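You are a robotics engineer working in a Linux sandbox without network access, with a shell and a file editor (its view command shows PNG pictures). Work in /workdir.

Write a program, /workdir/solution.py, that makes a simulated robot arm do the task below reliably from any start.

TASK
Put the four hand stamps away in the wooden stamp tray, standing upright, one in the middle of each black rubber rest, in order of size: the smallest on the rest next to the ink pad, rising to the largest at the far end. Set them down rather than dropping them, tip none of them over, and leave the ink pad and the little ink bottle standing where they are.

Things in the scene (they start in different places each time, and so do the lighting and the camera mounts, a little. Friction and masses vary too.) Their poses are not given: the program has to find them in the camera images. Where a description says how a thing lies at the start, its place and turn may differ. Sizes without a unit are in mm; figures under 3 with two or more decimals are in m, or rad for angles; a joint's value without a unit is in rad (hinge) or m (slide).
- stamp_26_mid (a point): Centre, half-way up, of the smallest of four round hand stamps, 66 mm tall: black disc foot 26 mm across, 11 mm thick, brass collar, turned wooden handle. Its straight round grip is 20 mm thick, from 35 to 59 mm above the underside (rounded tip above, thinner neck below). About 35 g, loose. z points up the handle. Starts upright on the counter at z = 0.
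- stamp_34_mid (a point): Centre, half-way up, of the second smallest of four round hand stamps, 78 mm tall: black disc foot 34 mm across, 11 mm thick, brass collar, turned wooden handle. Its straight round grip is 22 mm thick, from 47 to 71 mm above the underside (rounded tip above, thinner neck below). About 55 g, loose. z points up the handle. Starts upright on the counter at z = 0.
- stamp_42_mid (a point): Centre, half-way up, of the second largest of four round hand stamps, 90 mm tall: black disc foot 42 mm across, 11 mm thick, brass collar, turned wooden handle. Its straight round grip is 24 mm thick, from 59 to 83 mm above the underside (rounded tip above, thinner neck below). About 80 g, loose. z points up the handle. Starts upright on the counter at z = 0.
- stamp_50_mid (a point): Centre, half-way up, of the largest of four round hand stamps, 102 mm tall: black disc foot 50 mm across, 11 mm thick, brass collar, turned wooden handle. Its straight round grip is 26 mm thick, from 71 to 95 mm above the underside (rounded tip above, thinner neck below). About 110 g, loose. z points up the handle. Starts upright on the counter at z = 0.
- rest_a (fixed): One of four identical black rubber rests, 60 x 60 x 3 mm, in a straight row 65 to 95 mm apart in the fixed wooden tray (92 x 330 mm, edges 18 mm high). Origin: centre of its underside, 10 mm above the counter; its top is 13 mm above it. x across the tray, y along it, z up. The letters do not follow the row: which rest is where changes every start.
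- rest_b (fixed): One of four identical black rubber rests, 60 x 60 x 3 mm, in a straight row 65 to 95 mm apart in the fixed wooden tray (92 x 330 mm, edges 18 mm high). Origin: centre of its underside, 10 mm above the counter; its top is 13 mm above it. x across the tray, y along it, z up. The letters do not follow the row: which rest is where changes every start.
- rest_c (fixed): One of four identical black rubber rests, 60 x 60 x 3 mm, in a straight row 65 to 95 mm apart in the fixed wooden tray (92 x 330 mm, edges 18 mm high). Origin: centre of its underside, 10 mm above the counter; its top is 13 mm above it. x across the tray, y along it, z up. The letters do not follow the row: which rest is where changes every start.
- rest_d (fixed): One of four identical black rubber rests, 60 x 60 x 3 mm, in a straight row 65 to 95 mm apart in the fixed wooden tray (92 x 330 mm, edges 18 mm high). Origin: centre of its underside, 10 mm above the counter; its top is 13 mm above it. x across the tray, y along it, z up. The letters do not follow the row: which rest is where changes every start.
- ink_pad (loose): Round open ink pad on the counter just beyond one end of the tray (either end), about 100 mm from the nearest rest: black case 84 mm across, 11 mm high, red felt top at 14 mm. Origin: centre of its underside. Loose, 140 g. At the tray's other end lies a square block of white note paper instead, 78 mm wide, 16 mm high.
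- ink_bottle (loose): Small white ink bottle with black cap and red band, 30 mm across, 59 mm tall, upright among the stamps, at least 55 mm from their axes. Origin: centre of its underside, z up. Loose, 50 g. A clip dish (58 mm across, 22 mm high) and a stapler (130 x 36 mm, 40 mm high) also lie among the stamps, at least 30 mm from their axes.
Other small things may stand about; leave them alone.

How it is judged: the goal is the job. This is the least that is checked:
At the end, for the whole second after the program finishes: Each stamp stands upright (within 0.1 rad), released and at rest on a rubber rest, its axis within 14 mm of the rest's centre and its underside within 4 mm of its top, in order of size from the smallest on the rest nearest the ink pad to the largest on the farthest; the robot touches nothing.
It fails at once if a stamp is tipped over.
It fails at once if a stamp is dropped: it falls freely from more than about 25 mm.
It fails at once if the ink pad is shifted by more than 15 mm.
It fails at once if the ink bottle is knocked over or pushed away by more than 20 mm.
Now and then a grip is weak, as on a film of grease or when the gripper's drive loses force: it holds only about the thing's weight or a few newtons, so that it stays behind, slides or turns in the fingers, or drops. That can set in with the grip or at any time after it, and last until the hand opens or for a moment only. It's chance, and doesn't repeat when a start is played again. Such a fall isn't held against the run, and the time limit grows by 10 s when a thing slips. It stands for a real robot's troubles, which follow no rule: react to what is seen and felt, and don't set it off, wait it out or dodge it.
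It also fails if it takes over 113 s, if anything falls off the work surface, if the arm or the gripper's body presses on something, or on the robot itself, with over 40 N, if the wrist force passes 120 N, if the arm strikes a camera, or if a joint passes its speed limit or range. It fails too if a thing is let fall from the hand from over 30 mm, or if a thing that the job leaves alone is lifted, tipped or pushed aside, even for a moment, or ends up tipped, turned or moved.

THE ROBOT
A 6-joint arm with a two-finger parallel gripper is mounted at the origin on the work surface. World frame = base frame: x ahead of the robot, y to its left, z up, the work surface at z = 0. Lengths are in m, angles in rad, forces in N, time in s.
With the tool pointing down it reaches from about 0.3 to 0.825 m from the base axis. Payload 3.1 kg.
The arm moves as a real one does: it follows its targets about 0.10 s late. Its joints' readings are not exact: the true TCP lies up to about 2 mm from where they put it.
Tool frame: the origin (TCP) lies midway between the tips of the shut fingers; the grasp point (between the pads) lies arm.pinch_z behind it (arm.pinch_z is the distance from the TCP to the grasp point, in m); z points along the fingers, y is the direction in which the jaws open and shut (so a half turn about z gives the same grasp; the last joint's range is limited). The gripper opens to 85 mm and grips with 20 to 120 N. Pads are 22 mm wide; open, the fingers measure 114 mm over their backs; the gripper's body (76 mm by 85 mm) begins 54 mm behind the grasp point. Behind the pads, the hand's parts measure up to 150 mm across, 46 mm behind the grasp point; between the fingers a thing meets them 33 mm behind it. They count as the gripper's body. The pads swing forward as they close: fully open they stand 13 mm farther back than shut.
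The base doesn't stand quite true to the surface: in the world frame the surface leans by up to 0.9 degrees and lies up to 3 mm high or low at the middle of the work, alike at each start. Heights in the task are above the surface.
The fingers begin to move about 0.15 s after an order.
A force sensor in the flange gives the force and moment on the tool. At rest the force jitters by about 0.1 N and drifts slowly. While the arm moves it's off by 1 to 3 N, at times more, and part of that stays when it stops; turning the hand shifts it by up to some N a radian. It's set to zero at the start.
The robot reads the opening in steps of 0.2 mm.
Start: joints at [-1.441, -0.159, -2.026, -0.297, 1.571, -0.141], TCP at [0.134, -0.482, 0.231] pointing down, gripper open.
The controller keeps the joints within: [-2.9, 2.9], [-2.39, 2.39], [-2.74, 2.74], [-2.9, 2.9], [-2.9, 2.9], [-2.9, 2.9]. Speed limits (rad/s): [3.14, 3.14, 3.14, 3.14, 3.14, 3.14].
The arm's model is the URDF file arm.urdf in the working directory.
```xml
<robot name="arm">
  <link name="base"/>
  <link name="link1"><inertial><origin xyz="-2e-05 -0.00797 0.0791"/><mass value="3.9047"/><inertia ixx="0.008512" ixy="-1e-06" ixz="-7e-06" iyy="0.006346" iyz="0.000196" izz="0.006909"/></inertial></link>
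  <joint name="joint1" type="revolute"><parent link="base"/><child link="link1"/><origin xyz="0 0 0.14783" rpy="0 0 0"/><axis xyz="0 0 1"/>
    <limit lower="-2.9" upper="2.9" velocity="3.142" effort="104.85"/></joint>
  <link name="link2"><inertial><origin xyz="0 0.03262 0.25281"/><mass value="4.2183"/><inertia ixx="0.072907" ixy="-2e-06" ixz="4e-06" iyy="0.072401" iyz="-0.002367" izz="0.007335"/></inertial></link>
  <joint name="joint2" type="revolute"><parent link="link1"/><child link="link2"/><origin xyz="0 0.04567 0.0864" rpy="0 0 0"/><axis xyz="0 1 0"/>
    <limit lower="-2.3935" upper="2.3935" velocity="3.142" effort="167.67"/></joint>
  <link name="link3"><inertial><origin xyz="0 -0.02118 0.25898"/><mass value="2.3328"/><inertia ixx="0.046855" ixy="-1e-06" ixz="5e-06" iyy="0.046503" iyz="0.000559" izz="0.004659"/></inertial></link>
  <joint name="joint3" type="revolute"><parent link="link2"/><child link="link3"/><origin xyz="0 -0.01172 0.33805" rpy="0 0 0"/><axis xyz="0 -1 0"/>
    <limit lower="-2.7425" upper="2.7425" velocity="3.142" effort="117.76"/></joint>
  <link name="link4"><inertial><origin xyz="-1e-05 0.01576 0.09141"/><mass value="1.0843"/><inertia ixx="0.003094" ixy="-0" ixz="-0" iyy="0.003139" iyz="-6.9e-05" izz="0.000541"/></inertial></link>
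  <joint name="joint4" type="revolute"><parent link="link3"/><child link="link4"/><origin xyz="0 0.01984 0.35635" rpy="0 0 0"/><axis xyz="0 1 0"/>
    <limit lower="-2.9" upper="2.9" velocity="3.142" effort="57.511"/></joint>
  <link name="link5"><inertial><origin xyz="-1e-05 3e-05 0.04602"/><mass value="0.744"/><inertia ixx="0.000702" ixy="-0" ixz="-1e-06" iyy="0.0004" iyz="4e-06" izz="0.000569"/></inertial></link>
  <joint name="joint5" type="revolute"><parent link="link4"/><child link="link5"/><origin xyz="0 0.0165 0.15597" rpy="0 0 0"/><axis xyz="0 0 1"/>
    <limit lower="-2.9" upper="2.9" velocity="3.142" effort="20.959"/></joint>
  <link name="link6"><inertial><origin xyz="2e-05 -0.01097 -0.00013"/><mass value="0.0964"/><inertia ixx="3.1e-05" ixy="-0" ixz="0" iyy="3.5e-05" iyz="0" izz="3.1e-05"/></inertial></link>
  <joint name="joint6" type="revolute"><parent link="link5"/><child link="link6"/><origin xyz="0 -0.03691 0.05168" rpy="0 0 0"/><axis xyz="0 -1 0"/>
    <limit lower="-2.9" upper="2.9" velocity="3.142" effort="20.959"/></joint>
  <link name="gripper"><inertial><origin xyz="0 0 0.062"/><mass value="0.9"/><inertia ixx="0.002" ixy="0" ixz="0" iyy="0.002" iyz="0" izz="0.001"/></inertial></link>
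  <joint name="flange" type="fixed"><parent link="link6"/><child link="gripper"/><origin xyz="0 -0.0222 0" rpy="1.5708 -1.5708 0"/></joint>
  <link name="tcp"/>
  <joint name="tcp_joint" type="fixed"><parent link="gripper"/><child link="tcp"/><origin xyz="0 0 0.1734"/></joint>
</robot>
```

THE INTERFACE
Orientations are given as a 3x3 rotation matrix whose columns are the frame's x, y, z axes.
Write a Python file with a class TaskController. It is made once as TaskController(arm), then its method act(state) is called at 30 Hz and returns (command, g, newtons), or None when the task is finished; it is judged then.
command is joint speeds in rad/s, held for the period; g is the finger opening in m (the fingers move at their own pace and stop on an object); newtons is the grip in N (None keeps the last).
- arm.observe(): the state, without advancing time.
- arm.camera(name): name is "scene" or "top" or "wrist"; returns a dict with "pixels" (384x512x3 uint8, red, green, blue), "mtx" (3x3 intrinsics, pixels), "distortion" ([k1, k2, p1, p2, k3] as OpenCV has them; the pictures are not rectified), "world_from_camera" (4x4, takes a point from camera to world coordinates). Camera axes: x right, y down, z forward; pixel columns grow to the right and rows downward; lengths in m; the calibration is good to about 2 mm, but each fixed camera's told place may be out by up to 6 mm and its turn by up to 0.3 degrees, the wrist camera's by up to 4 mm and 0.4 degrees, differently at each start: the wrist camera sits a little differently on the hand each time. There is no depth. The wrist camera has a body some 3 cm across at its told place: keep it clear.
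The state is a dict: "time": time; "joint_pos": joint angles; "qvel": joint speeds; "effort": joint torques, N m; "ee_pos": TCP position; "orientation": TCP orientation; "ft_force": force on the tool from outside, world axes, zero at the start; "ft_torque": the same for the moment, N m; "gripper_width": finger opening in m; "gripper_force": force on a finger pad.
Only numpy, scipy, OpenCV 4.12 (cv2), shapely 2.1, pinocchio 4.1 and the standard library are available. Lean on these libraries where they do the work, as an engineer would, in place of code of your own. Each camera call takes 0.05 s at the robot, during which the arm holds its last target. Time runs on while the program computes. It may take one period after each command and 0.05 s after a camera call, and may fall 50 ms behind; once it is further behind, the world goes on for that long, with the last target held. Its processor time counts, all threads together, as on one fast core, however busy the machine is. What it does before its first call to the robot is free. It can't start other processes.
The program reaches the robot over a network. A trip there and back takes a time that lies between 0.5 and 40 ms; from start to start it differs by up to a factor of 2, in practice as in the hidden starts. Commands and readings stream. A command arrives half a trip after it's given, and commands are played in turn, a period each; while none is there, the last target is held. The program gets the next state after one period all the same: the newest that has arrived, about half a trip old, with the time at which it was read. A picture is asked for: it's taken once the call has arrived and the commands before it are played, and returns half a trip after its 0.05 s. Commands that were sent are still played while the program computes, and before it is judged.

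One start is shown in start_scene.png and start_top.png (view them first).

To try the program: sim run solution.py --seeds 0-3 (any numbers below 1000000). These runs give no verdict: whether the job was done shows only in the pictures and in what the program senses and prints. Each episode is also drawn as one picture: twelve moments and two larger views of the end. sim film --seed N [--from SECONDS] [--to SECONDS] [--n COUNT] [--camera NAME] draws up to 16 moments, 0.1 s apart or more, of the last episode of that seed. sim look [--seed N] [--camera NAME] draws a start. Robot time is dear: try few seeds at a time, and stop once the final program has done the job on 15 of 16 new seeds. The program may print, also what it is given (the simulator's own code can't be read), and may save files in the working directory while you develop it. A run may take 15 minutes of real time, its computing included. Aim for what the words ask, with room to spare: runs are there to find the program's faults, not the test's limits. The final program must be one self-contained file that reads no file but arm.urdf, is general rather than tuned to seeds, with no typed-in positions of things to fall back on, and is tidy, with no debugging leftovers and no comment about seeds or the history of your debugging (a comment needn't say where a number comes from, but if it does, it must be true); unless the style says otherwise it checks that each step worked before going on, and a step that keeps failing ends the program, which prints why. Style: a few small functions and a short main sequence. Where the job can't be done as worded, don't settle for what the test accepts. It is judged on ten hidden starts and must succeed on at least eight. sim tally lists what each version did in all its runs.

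View /workdir/start_scene.png

View /workdir/start_top.png

```bash
cd /workdir; ls -la; sim --help; sim run --help; sim look --help; sim film --help; nproc; python -V
```

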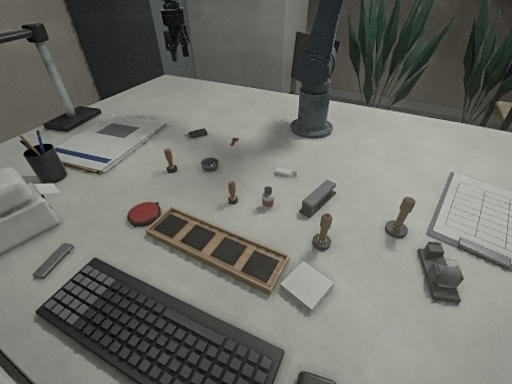

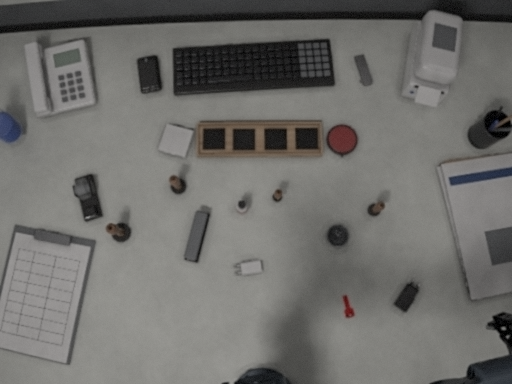

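```text
total 520
drwxr-xr-x  3 agent agent   4096 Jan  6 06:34 .
drwxr-xr-x 23 root  root    4096 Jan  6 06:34 ..
-rw-r--r--  1 agent agent   3044 Jan  1  1970 arm.urdf
drwxr-xr-x  2 agent agent   4096 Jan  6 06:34 pics
-rw-r--r--  1 agent agent 273256 Jan  1  1970 start_scene.png
-rw-r--r--  1 agent agent 238439 Jan  1  1970 start_top.png
usage: sim [-h] {run,look,film,tally} ...

positional arguments:
  {run,look,film,tally}

options:
  -h, --help            show this help message and exit
usage: sim run [-h] [--seeds SEEDS] [--film] program

positional arguments:
  program

options:
  -h, --help     show this help message and exit
  --seeds SEEDS
  --film
usage: sim look [-h] [--seed SEED] [--camera CAMERA]

options:
  -h, --help       show this help message and exit
  --seed SEED
  --camera CAMERA
usage: sim film [-h] [--seed SEED] [--from START] [--to STOP] [--n N]
                [--camera CAMERA]

options:
  -h, --help       show this help message and exit
  --seed SEED
  --from START
  --to STOP
  --n N
  --camera CAMERA
4
Python 3.13.15
```

```bash
cd /workdir; mkdir -p dev data; cat > dev/cap0.py <<'E'
import numpy as np, pickle, os, glob
class TaskController:
    def __init__(s, arm):
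        s.arm=arm
    def act(s, st):
        print(st, s.arm.pinch_z, [a for a in dir(s.arm) if a[0]!='_'])
        d={'st':st}
        for n in ('scene','top','wrist'):
            d[n]=s.arm.camera(n)
            print(n,{k:(np.round(v,4) if k!='pixels' else 0) for k,v in d[n].items()})
        pickle.dump(d,open('data/c0_%d.pkl'%len(glob.glob('data/c0_*')),'wb'))
        return None
E
sim run dev/cap0.py --seeds 0-1; for s in 2 3 4 5; do sim look --seed $s --camera top; done; ls pics data
```

```text
seed 0: ran (1.51 s)
  peaks (forces smoothed over 0.04 s; joint_speed as a share of its limit): {'wrist_N': 0.06, 'joint_speed': 0.0}
  printed:
    {'time': 0.0, 'joint_pos': array([-1.43970501, -0.15849596, -2.03289229, -0.28927736,  1.57404237,
           -0.14101661]), 'qvel': array([ 6.15472971e-04, -1.54146205e-03, -2.24666407e-03, -8.40458066e-04,
           -2.05784389e-03, -9.50883552e-07]), 'effort': array([-5.70314629e-02, -2.33507233e+01,  1.82392695e+01, -4.44089274e+00,
           -7.63475451e-03,  7.08383412e-03]), 'ee_pos': array([ 0.13461628, -0.47749648,  0.22605039]), 'orientation': array([[ 0.26874924, -0.96320924,  0.00134606],
           [-0.9631124 , -0.26870179,  0.01462349],
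           [-0.0137238 , -0.00522646, -0.99989216]]), 'ft_force': array([0., 0., 0.]), 'ft_torque': array([-3.45594302e-05, -4.86262224e-04,  2.94145076e-04]), 'gripper_force': 0.0, 'gripper_width': 0.08547} 0.0187 ['PlanningError', 'camera', 'observe', 'pinch_z']
    scene {'pixels': 0, 'mtx': array([[269.4877,   0.    , 252.6884],
           [  0.    , 269.4877, 192.0619],
           [  0.    ,   0.    ,   1.    ]]), 'distortion': array([-0.0351,  0.    ,  0.    ,  0.    ,  0.    ]), 'world_from_camera': array([[-0.5038,  0.5896, -0.6313,  0.944 ],
           [ 0.8638,  0.3527, -0.3599,  0.2436],
           [ 0.0105, -0.7266, -0.687 ,  0.5246],
           [ 0.    ,  0.    ,  0.    ,  1.    ]])}
    top {'pixels': 0, 'mtx': array([[466.6898,   0.    , 255.6694],
           [  0.    , 466.6898, 192.9446],
           [  0.    ,   0.    ,   1.    ]]), 'distortion': array([-0.1282,  0.    ,  0.    ,  0.    ,  0.    ]), 'world_from_camera': array([[-0.0248, -0.9754,  0.219 ,  0.2756],
           [-0.9997,  0.0258,  0.0014, -0.0185],
           [-0.007 , -0.2189, -0.9757,  1.1778],
           [ 0.    ,  0.    ,  0.    ,  1.    ]])}
    wrist {'pixels': 0, 'mtx': array([[411.4575,   0.    , 253.5433],
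           [  0.    , 411.4575, 189.596 ],
           [  0.    ,   0.    ,   1.    ]]), 'distortion': array([-0.1161,  0.    ,  0.    ,  0.    ,  0.    ]), 'world_from_camera': array([[-0.9637, -0.2546, -0.0801,  0.1364],
           [-0.2668,  0.9123,  0.3106, -0.5616],
           [-0.006 ,  0.3207, -0.9472,  0.3687],
           [ 0.    ,  0.    ,  0.    ,  1.    ]])}
seed 1: ran (1.51 s)
  peaks (forces smoothed over 0.04 s; joint_speed as a share of its limit): {'wrist_N': 0.06, 'joint_speed': 0.0}
  printed:
    {'time': 0.0, 'joint_pos': array([-1.43969736, -0.15848895, -2.03290296, -0.28928498,  1.57404453,
           -0.14099636]), 'qvel': array([-8.97420660e-04, -4.74977555e-04, -1.92398994e-03, -2.09813059e-05,
            2.15206684e-03,  1.90797345e-03]), 'effort': array([-5.31239868e-02, -2.33743517e+01,  1.82481877e+01, -4.43821679e+00,
            1.22768741e-02,  1.66560819e-02]), 'ee_pos': array([ 0.13462018, -0.47749349,  0.22604269]), 'orientation': array([[ 0.26873709, -0.96321262,  0.00134677],
           [-0.96311565, -0.26868958,  0.01463377],
           [-0.01373357, -0.00522973, -0.99989201]]), 'ft_force': array([0., 0., 0.]), 'ft_torque': array([0.00563606, 0.00375715, 0.00212373]), 'gripper_force': 0.0, 'gripper_width': 0.08547} 0.0187 ['PlanningError', 'camera', 'observe', 'pinch_z']
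    scene {'pixels': 0, 'mtx': array([[269.4877,   0.    , 252.6884],
           [  0.    , 269.4877, 192.0619],
           [  0.    ,   0.    ,   1.    ]]), 'distortion': array([-0.0351,  0.    ,  0.    ,  0.    ,  0.    ]), 'world_from_camera': array([[-0.4516,  0.5943, -0.6655,  0.9469],
           [ 0.8922,  0.309 , -0.3294,  0.2223],
           [ 0.0099, -0.7425, -0.6698,  0.4861],
           [ 0.    ,  0.    ,  0.    ,  1.    ]])}
    top {'pixels': 0, 'mtx': array([[466.6898,   0.    , 255.6694],
           [  0.    , 466.6898, 192.9446],
           [  0.    ,   0.    ,   1.    ]]), 'distortion': array([-0.1282,  0.    ,  0.    ,  0.    ,  0.    ]), 'world_from_camera': array([[-0.0393, -0.9732,  0.2266,  0.258 ],
           [-0.9991,  0.0415,  0.0053, -0.008 ],
           [-0.0145, -0.2262, -0.974 ,  1.1989],
           [ 0.    ,  0.    ,  0.    ,  1.    ]])}
    wrist {'pixels': 0, 'mtx': array([[411.4575,   0.    , 253.5433],
           [  0.    , 411.4575, 189.596 ],
           [  0.    ,   0.    ,   1.    ]]), 'distortion': array([-0.1161,  0.    ,  0.    ,  0.    ,  0.    ]), 'world_from_camera': array([[-0.9637, -0.2546, -0.0801,  0.1364],
           [-0.2668,  0.9123,  0.3106, -0.5616],
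           [-0.006 ,  0.3207, -0.9472,  0.3687],
           [ 0.    ,  0.    ,  0.    ,  1.    ]])}
2 run
picture: /workdir/pics/look_1.png
picture: /workdir/pics/look_2.png
picture: /workdir/pics/look_3.png
picture: /workdir/pics/look_4.png
data:
c0_0.pkl
c0_1.pkl

pics:
look_1.png
look_2.png
look_3.png
look_4.png
```

```bash
cd /workdir; python -c "
import cv2,pickle,numpy as np
ims=[cv2.imread(f'pics/look_{i}.png') for i in (1,2,3,4)]
print(ims[0].shape)
d=[pickle.load(open(f'data/c0_{i}.pkl','rb')) for i in (0,1)]
ims+=[x['top']['pixels'][...,::-1] for x in d]+[x['wrist']['pixels'][...,::-1] for x in d]+[d[1]['scene']['pixels'][...,::-1]]
ims=[cv2.resize(i,(512,384)) for i in ims]
cv2.imwrite('pics/m.png',np.vstack([np.hstack(ims[i:i+3]) for i in (0,3,6)]))
for x in d:
  T=np.eye(4);T[:3,:3]=x['st']['orientation'];T[:3,3]=x['st']['ee_pos']
  print(np.round(np.linalg.inv(T)@x['wrist']['world_from_camera'],4))
"
```

View /workdir/pics/m.png

```text
(384, 512, 3)
[[-2.000e-03 -9.515e-01 -3.077e-01  7.950e-02]
 [ 1.000e+00 -1.600e-03 -1.400e-03  2.020e-02]
 [ 8.000e-04 -3.077e-01  9.515e-01 -1.438e-01]
 [ 0.000e+00  0.000e+00  0.000e+00  1.000e+00]]
[[-2.000e-03 -9.515e-01 -3.077e-01  7.950e-02]
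 [ 1.000e+00 -1.600e-03 -1.400e-03  2.020e-02]
 [ 8.000e-04 -3.077e-01  9.515e-01 -1.438e-01]
 [ 0.000e+00  0.000e+00  0.000e+00  1.000e+00]]
```

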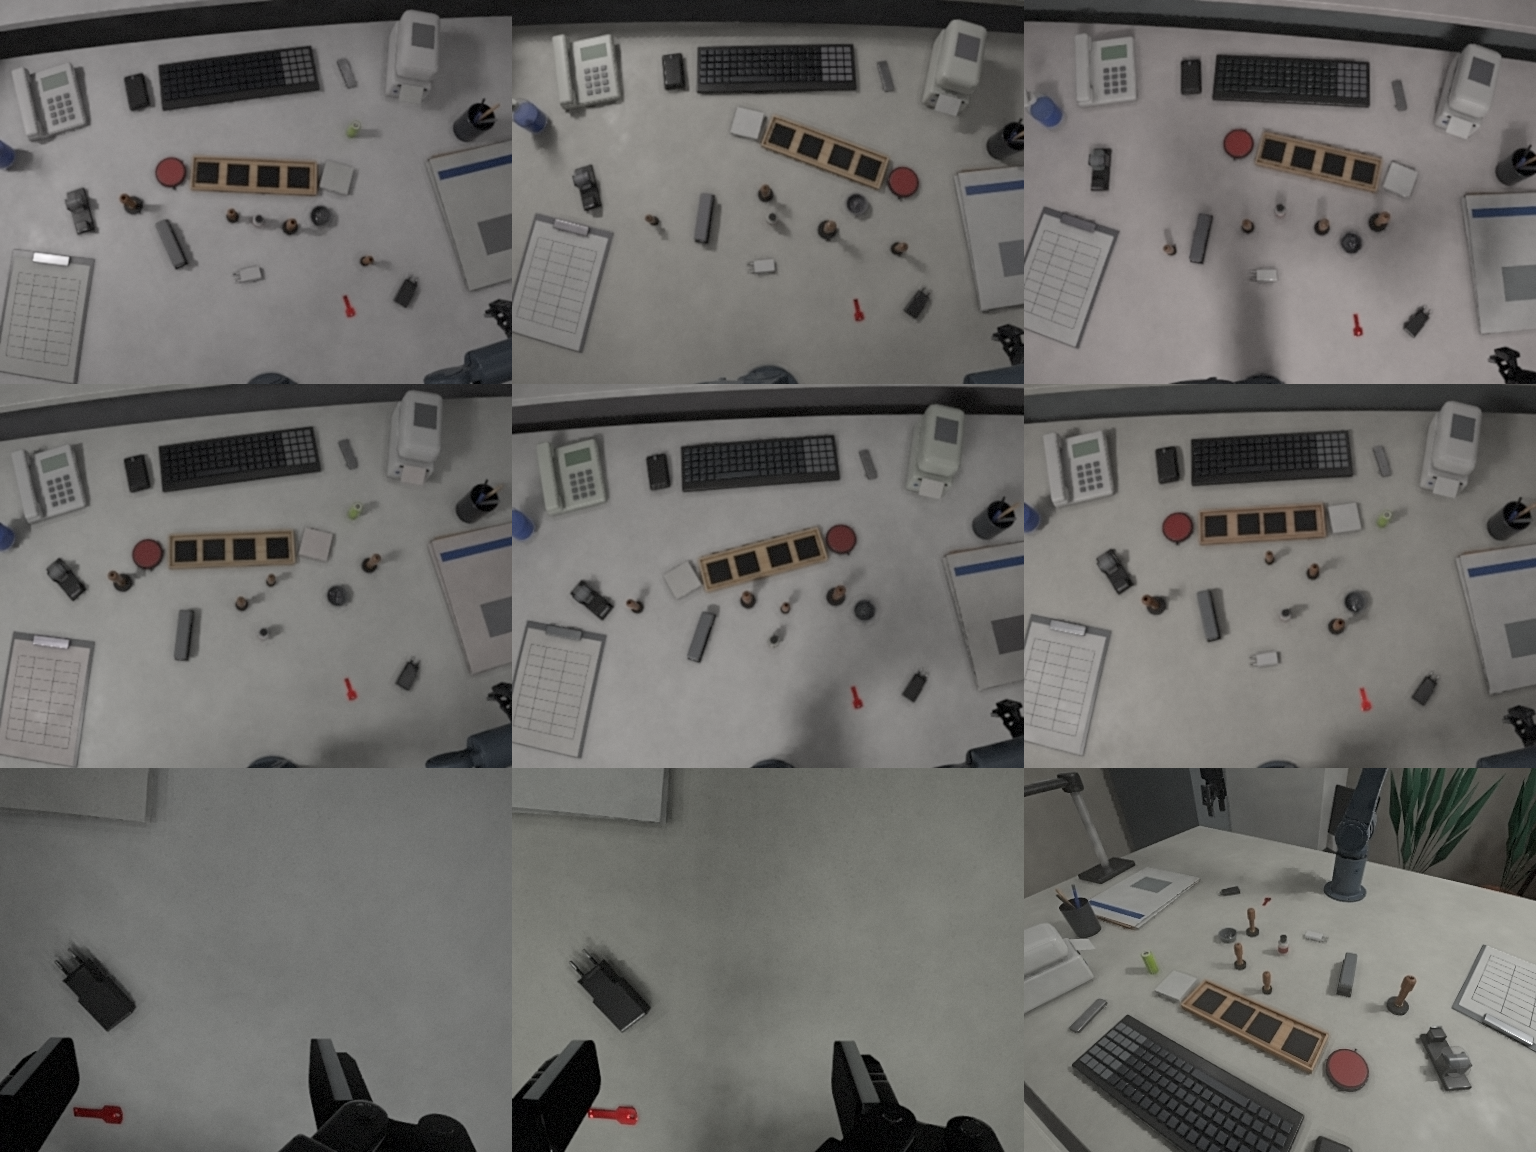

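```bash
cd /workdir; python -c "
import cv2,pickle,numpy as np
d=[pickle.load(open(f'data/c0_{i}.pkl','rb')) for i in (0,1)]
rows=[]
for x in d:
  for n,sl in (('top',np.s_[100:270,90:410]),('scene',np.s_[130:300,110:430])):
    im=x[n]['pixels'][sl]
    lab=cv2.cvtColor(im,cv2.COLOR_RGB2LAB)
    f=im.astype(float)
    ch=np.clip((f[...,0]-f[...,2])/(f.sum(2)+30)*800+50,0,255).astype(np.uint8)
    rows.append(cv2.resize(np.hstack([im[...,::-1],np.dstack([ch]*3)]),None,fx=2.5,fy=2.5,interpolation=cv2.INTER_CUBIC))
cv2.imwrite('pics/m.png',np.vstack(rows))
"
```

View /workdir/pics/m.png

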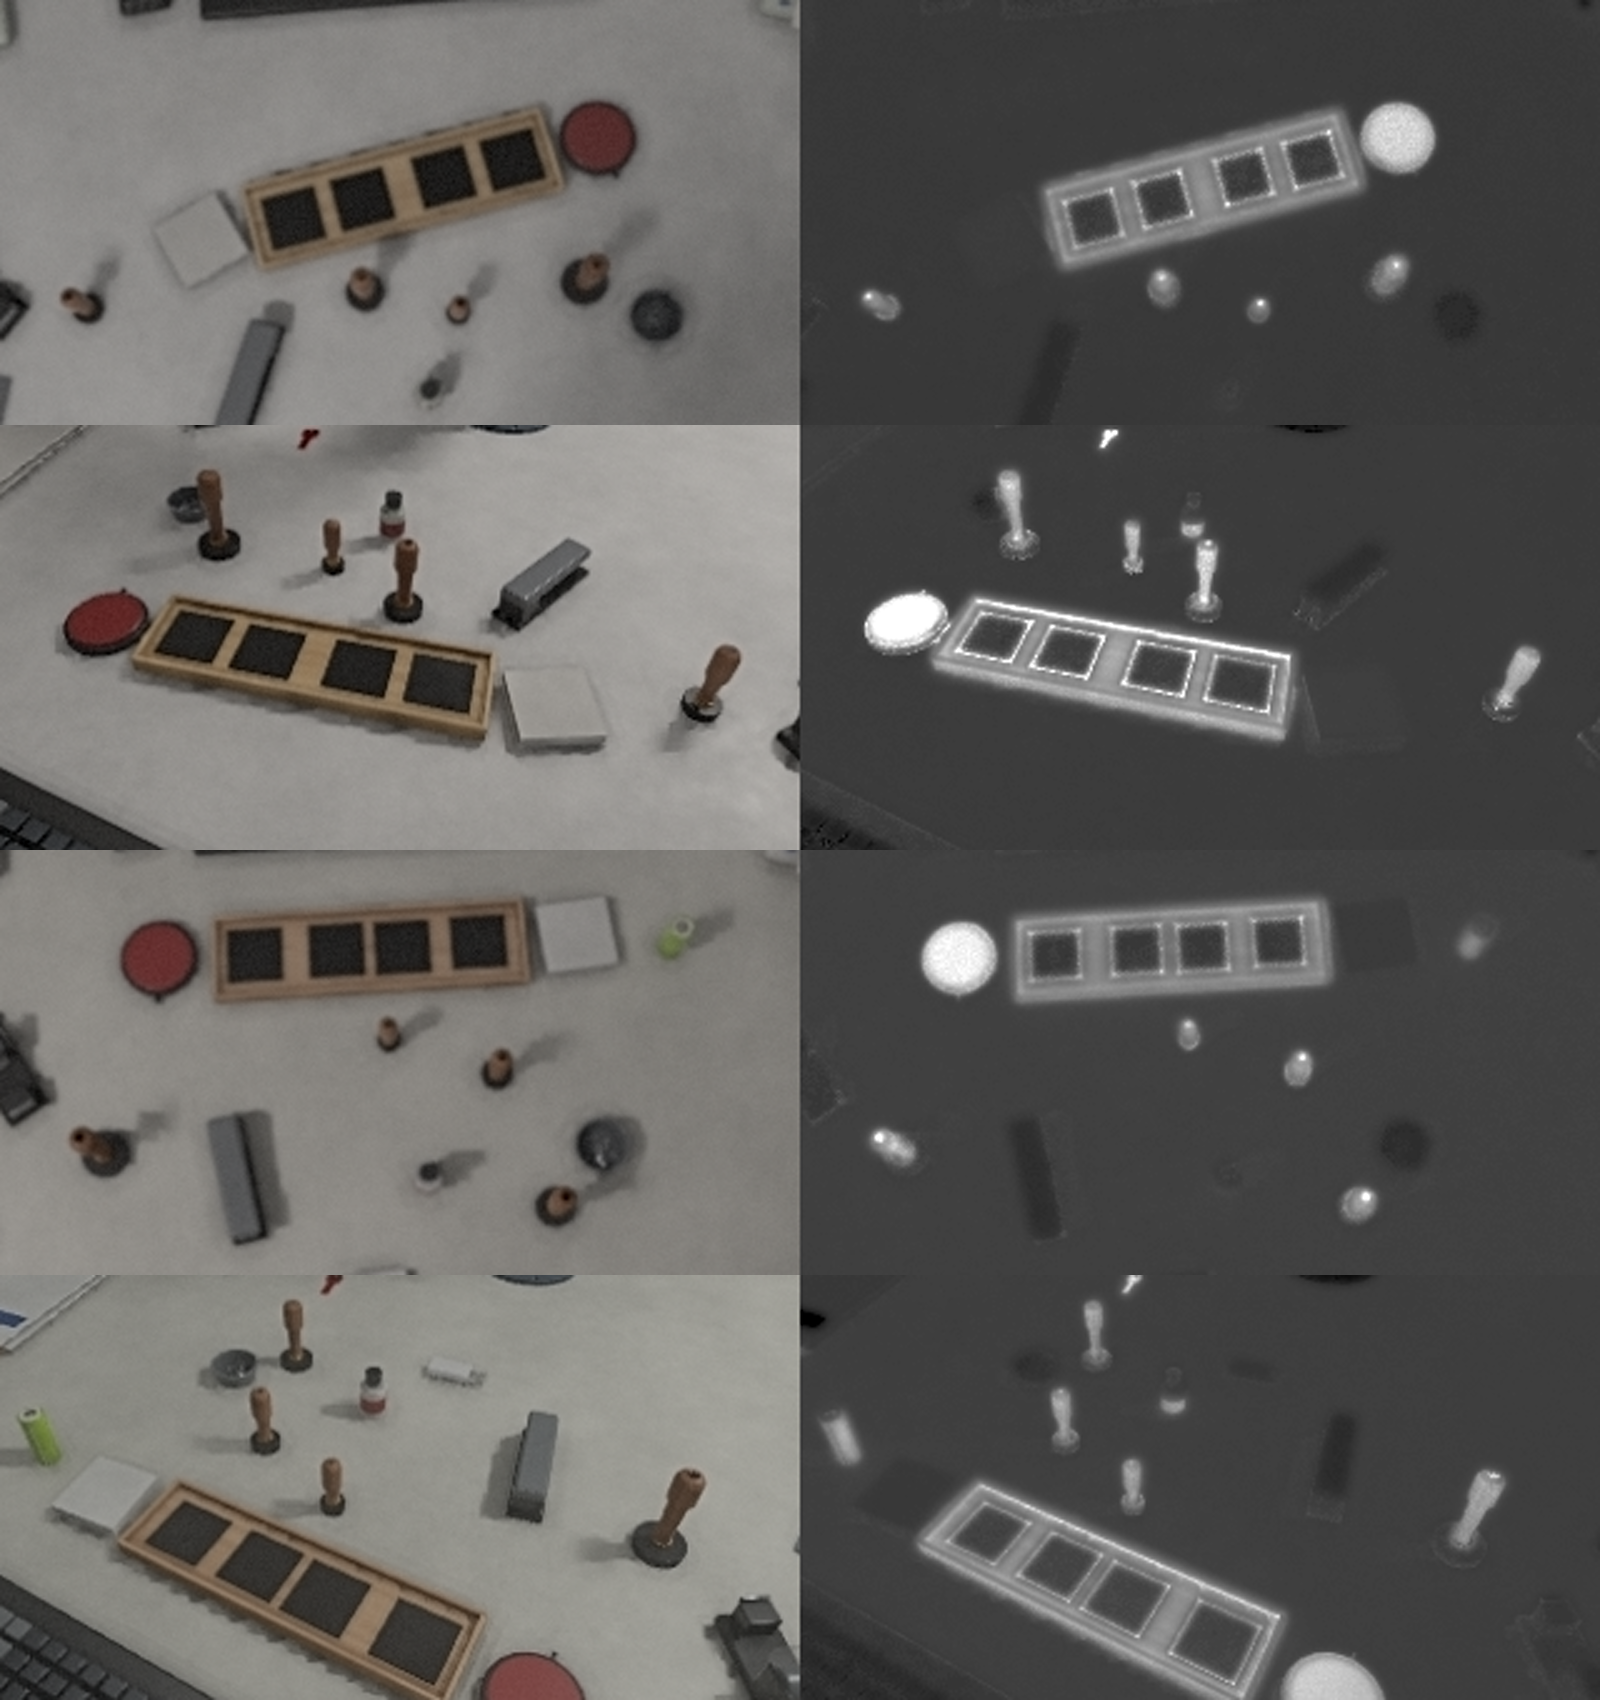

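```bash
cd /workdir; cat > dev/base.py <<'E'
import cv2, numpy as np, pinocchio as pin, pickle, glob
from scipy.spatial.transform import Rotation, Slerp
cv2.setNumThreads(1)
DT=1/30
def down(yaw):
    c,s=np.cos(yaw),np.sin(yaw)
    return np.array([[c,s,0],[s,-c,0],[0,0,-1.]])
def rays(v,px):
    n=cv2.undistortPoints(np.asarray(px,float).reshape(-1,1,2),v['mtx'],np.asarray(v['distortion'])).reshape(-1,2)
    return np.c_[n,np.ones(len(n))]@v['world_from_camera'][:3,:3].T
def onplane(v,px,z):
    d=rays(v,px);o=v['world_from_camera'][:3,3]
    return o+d*((z-o[2])/d[:,2])[:,None]
def coarse(v):
    f=cv2.GaussianBlur(v['pixels'].astype(np.float32),(0,0),0.8)
    f*= (lambda m:m.mean()/m)(np.median(f.reshape(-1,3),0))
    r,g,b=f[...,0],f[...,1],f[...,2]
    s=r+g+b+30
    warm=(r-b)/s>0.07
    hue=(g-b)/np.maximum(r-b,1)
    wood=warm&(hue>0.2)&(hue<0.8)
    n,l,st,c=cv2.connectedComponentsWithStats(wood.astype(np.uint8))
    out=[]
    for i in range(1,n):
        if st[i,4]>12: out.append((st[i,4],onplane(v,c[i],0.05)[0],np.median(hue[l==i])))
    return out
class TaskController:
    def __init__(s,arm):
        s.arm=arm; s.m=pin.buildModelFromUrdf('arm.urdf'); s.d=s.m.createData(); s.f=s.m.getFrameId('tcp'); s.gen=s.main(); s.g=0.085; s.n=40;s.log=[];s.tr=[]
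    def act(s,st):
        s.st=st
        if hasattr(s,'q'): s.tr.append((st,s.q.copy(),s.g))
        v=next(s.gen,None)
        return None if v is None else (v,s.g,s.n)
    def fk(s,q):
        pin.framesForwardKinematics(s.m,s.d,q); return s.d.oMf[s.f].copy()
    def ik(s,p,R,q):
        q=q.copy()
        for _ in range(50):
            T=s.fk(q); e=np.r_[p-T.translation,pin.log3(R@T.rotation.T)]
            if np.abs(e).max()<1e-6:break
            J=pin.computeFrameJacobian(s.m,s.d,q,s.f,pin.LOCAL_WORLD_ALIGNED)
            dq=np.linalg.solve(J.T@J+1e-6*np.eye(6),J.T@e); q+=dq*min(1,0.3/np.abs(dq).max())
        return q
    def go(s,p,yaw):
        q0=s.q.copy(); az=np.arctan2(p[1],p[0])
        q1=s.ik(np.array(p),down(az+yaw),np.array([az,-.16,-2,-.3,1.57,-yaw*SG]))
        n=int(max(np.abs(q1-q0).max()*1.875/2.0,0.8)/DT)
        for t in np.linspace(0,1,n+1)[1:]:
            q=q0+(q1-q0)*(10*t**3-15*t**4+6*t**5); v=(q-s.q)/DT; s.q=q; yield v
        yield from s.wait(0.4)
        print(np.round(q1,2),np.round(s.st['joint_pos']-q1,4),np.round(1000*(s.st['ee_pos']-p),1),s.st['ft_force'].round(1))
    def wait(s,t):
        for _ in range(int(t/DT)): yield np.zeros(6)
    def snap(s,tag,n='wrist'):
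        s.log.append((tag,s.arm.camera(n),s.st))
    def main(s):
        s.q=s.st['joint_pos'].copy()
        s.snap('top','top'); s.snap('scene','scene')
        c=coarse(s.log[0][1]); print(c)
        tray=max(c,key=lambda x:x[0])[1]
        for yaw in (1.57,0,-1.57):
            yield from s.go([tray[0]-0.02*(yaw==0),tray[1],0.22],yaw); s.snap('tray')
        for a,p,h in sorted(c,key=lambda x:x[1][1]):
            if a<400 and 0.25<p[0]<0.65 and abs(p[1])<0.45:
                s.g=0.05
                for yaw,z in ((0,0.13),(1.57,0.13)):
                    yield from s.go([p[0],p[1],z],yaw); s.snap('stamp')
        s.g=0; yield from s.wait(1); s.snap('shut')
        pickle.dump((s.log,s.tr),open('data/c1_%d.pkl'%len(glob.glob('data/c1_*')),'wb'))
SG=1
E
python - <<'E'
import sys;sys.path.insert(0,'dev')
from base import *
c=TaskController(None)
for q6 in (0,1): 
    T=c.fk(np.array([0,-.16,-2.02,-.29,1.57,q6]));print(T.translation,np.arctan2(T.rotation[1,0],T.rotation[0,0]))
for i in (0,1): print(*coarse(pickle.load(open(f'data/c0_{i}.pkl','rb'))['top']),sep='\n')
for r in (.3,.4,.5,.6,.7,.8): print(r,c.ik(np.array([r,0,.2]),down(0),np.array([0,-.16,-2.02,-.29,1.57,0])).round(2))
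E
```

```text
[0.49552881 0.07010548 0.23399057] -3.673205103654926e-06
[0.49552935 0.07010519 0.23399057] -1.0000041222225016
(np.int32(58), array([ 0.67978705, -0.65599545,  0.05      ]), np.float32(0.5087154))
(np.int32(3020), array([0.5733351 , 0.01018776, 0.05      ]), np.float32(0.5323061))
(np.int32(113), array([ 0.47658223, -0.17614944,  0.05      ]), np.float32(0.34682474))
(np.int32(64), array([0.47776749, 0.05271609, 0.05      ]), np.float32(0.36445916))
(np.int32(56), array([0.46848949, 0.34271013, 0.05      ]), np.float32(0.3436275))
(np.int32(26), array([ 0.44919141, -0.04330411,  0.05      ]), np.float32(0.33717647))
(np.int32(2719), array([0.66767506, 0.02246611, 0.05      ]), np.float32(0.4265815))
(np.int32(22), array([ 0.68382257, -0.67250541,  0.05      ]), np.float32(0.38975424))
(np.int32(52), array([0.58084248, 0.00711791, 0.05      ]), np.float32(0.37341464))
(np.int32(95), array([ 0.54250064, -0.10029294,  0.05      ]), np.float32(0.36874354))
(np.int32(139), array([0.4743694, 0.3041451, 0.05     ]), np.float32(0.35042378))
(np.int32(115), array([ 0.40626776, -0.15397254,  0.05      ]), np.float32(0.35780224))
0.3 [-0.24 -0.94 -2.51 -0.01  1.57 -0.24]
0.4 [-0.18 -0.48 -2.34 -0.29  1.57 -0.18]
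0.5 [-0.14 -0.12 -2.09 -0.4   1.57 -0.14]
0.6 [-0.12  0.17 -1.79 -0.39  1.57 -0.12]
0.7 [-0.1   0.45 -1.42 -0.3   1.57 -0.1 ]
0.8 [-0.09  0.77 -0.92 -0.12  1.57 -0.09]
```

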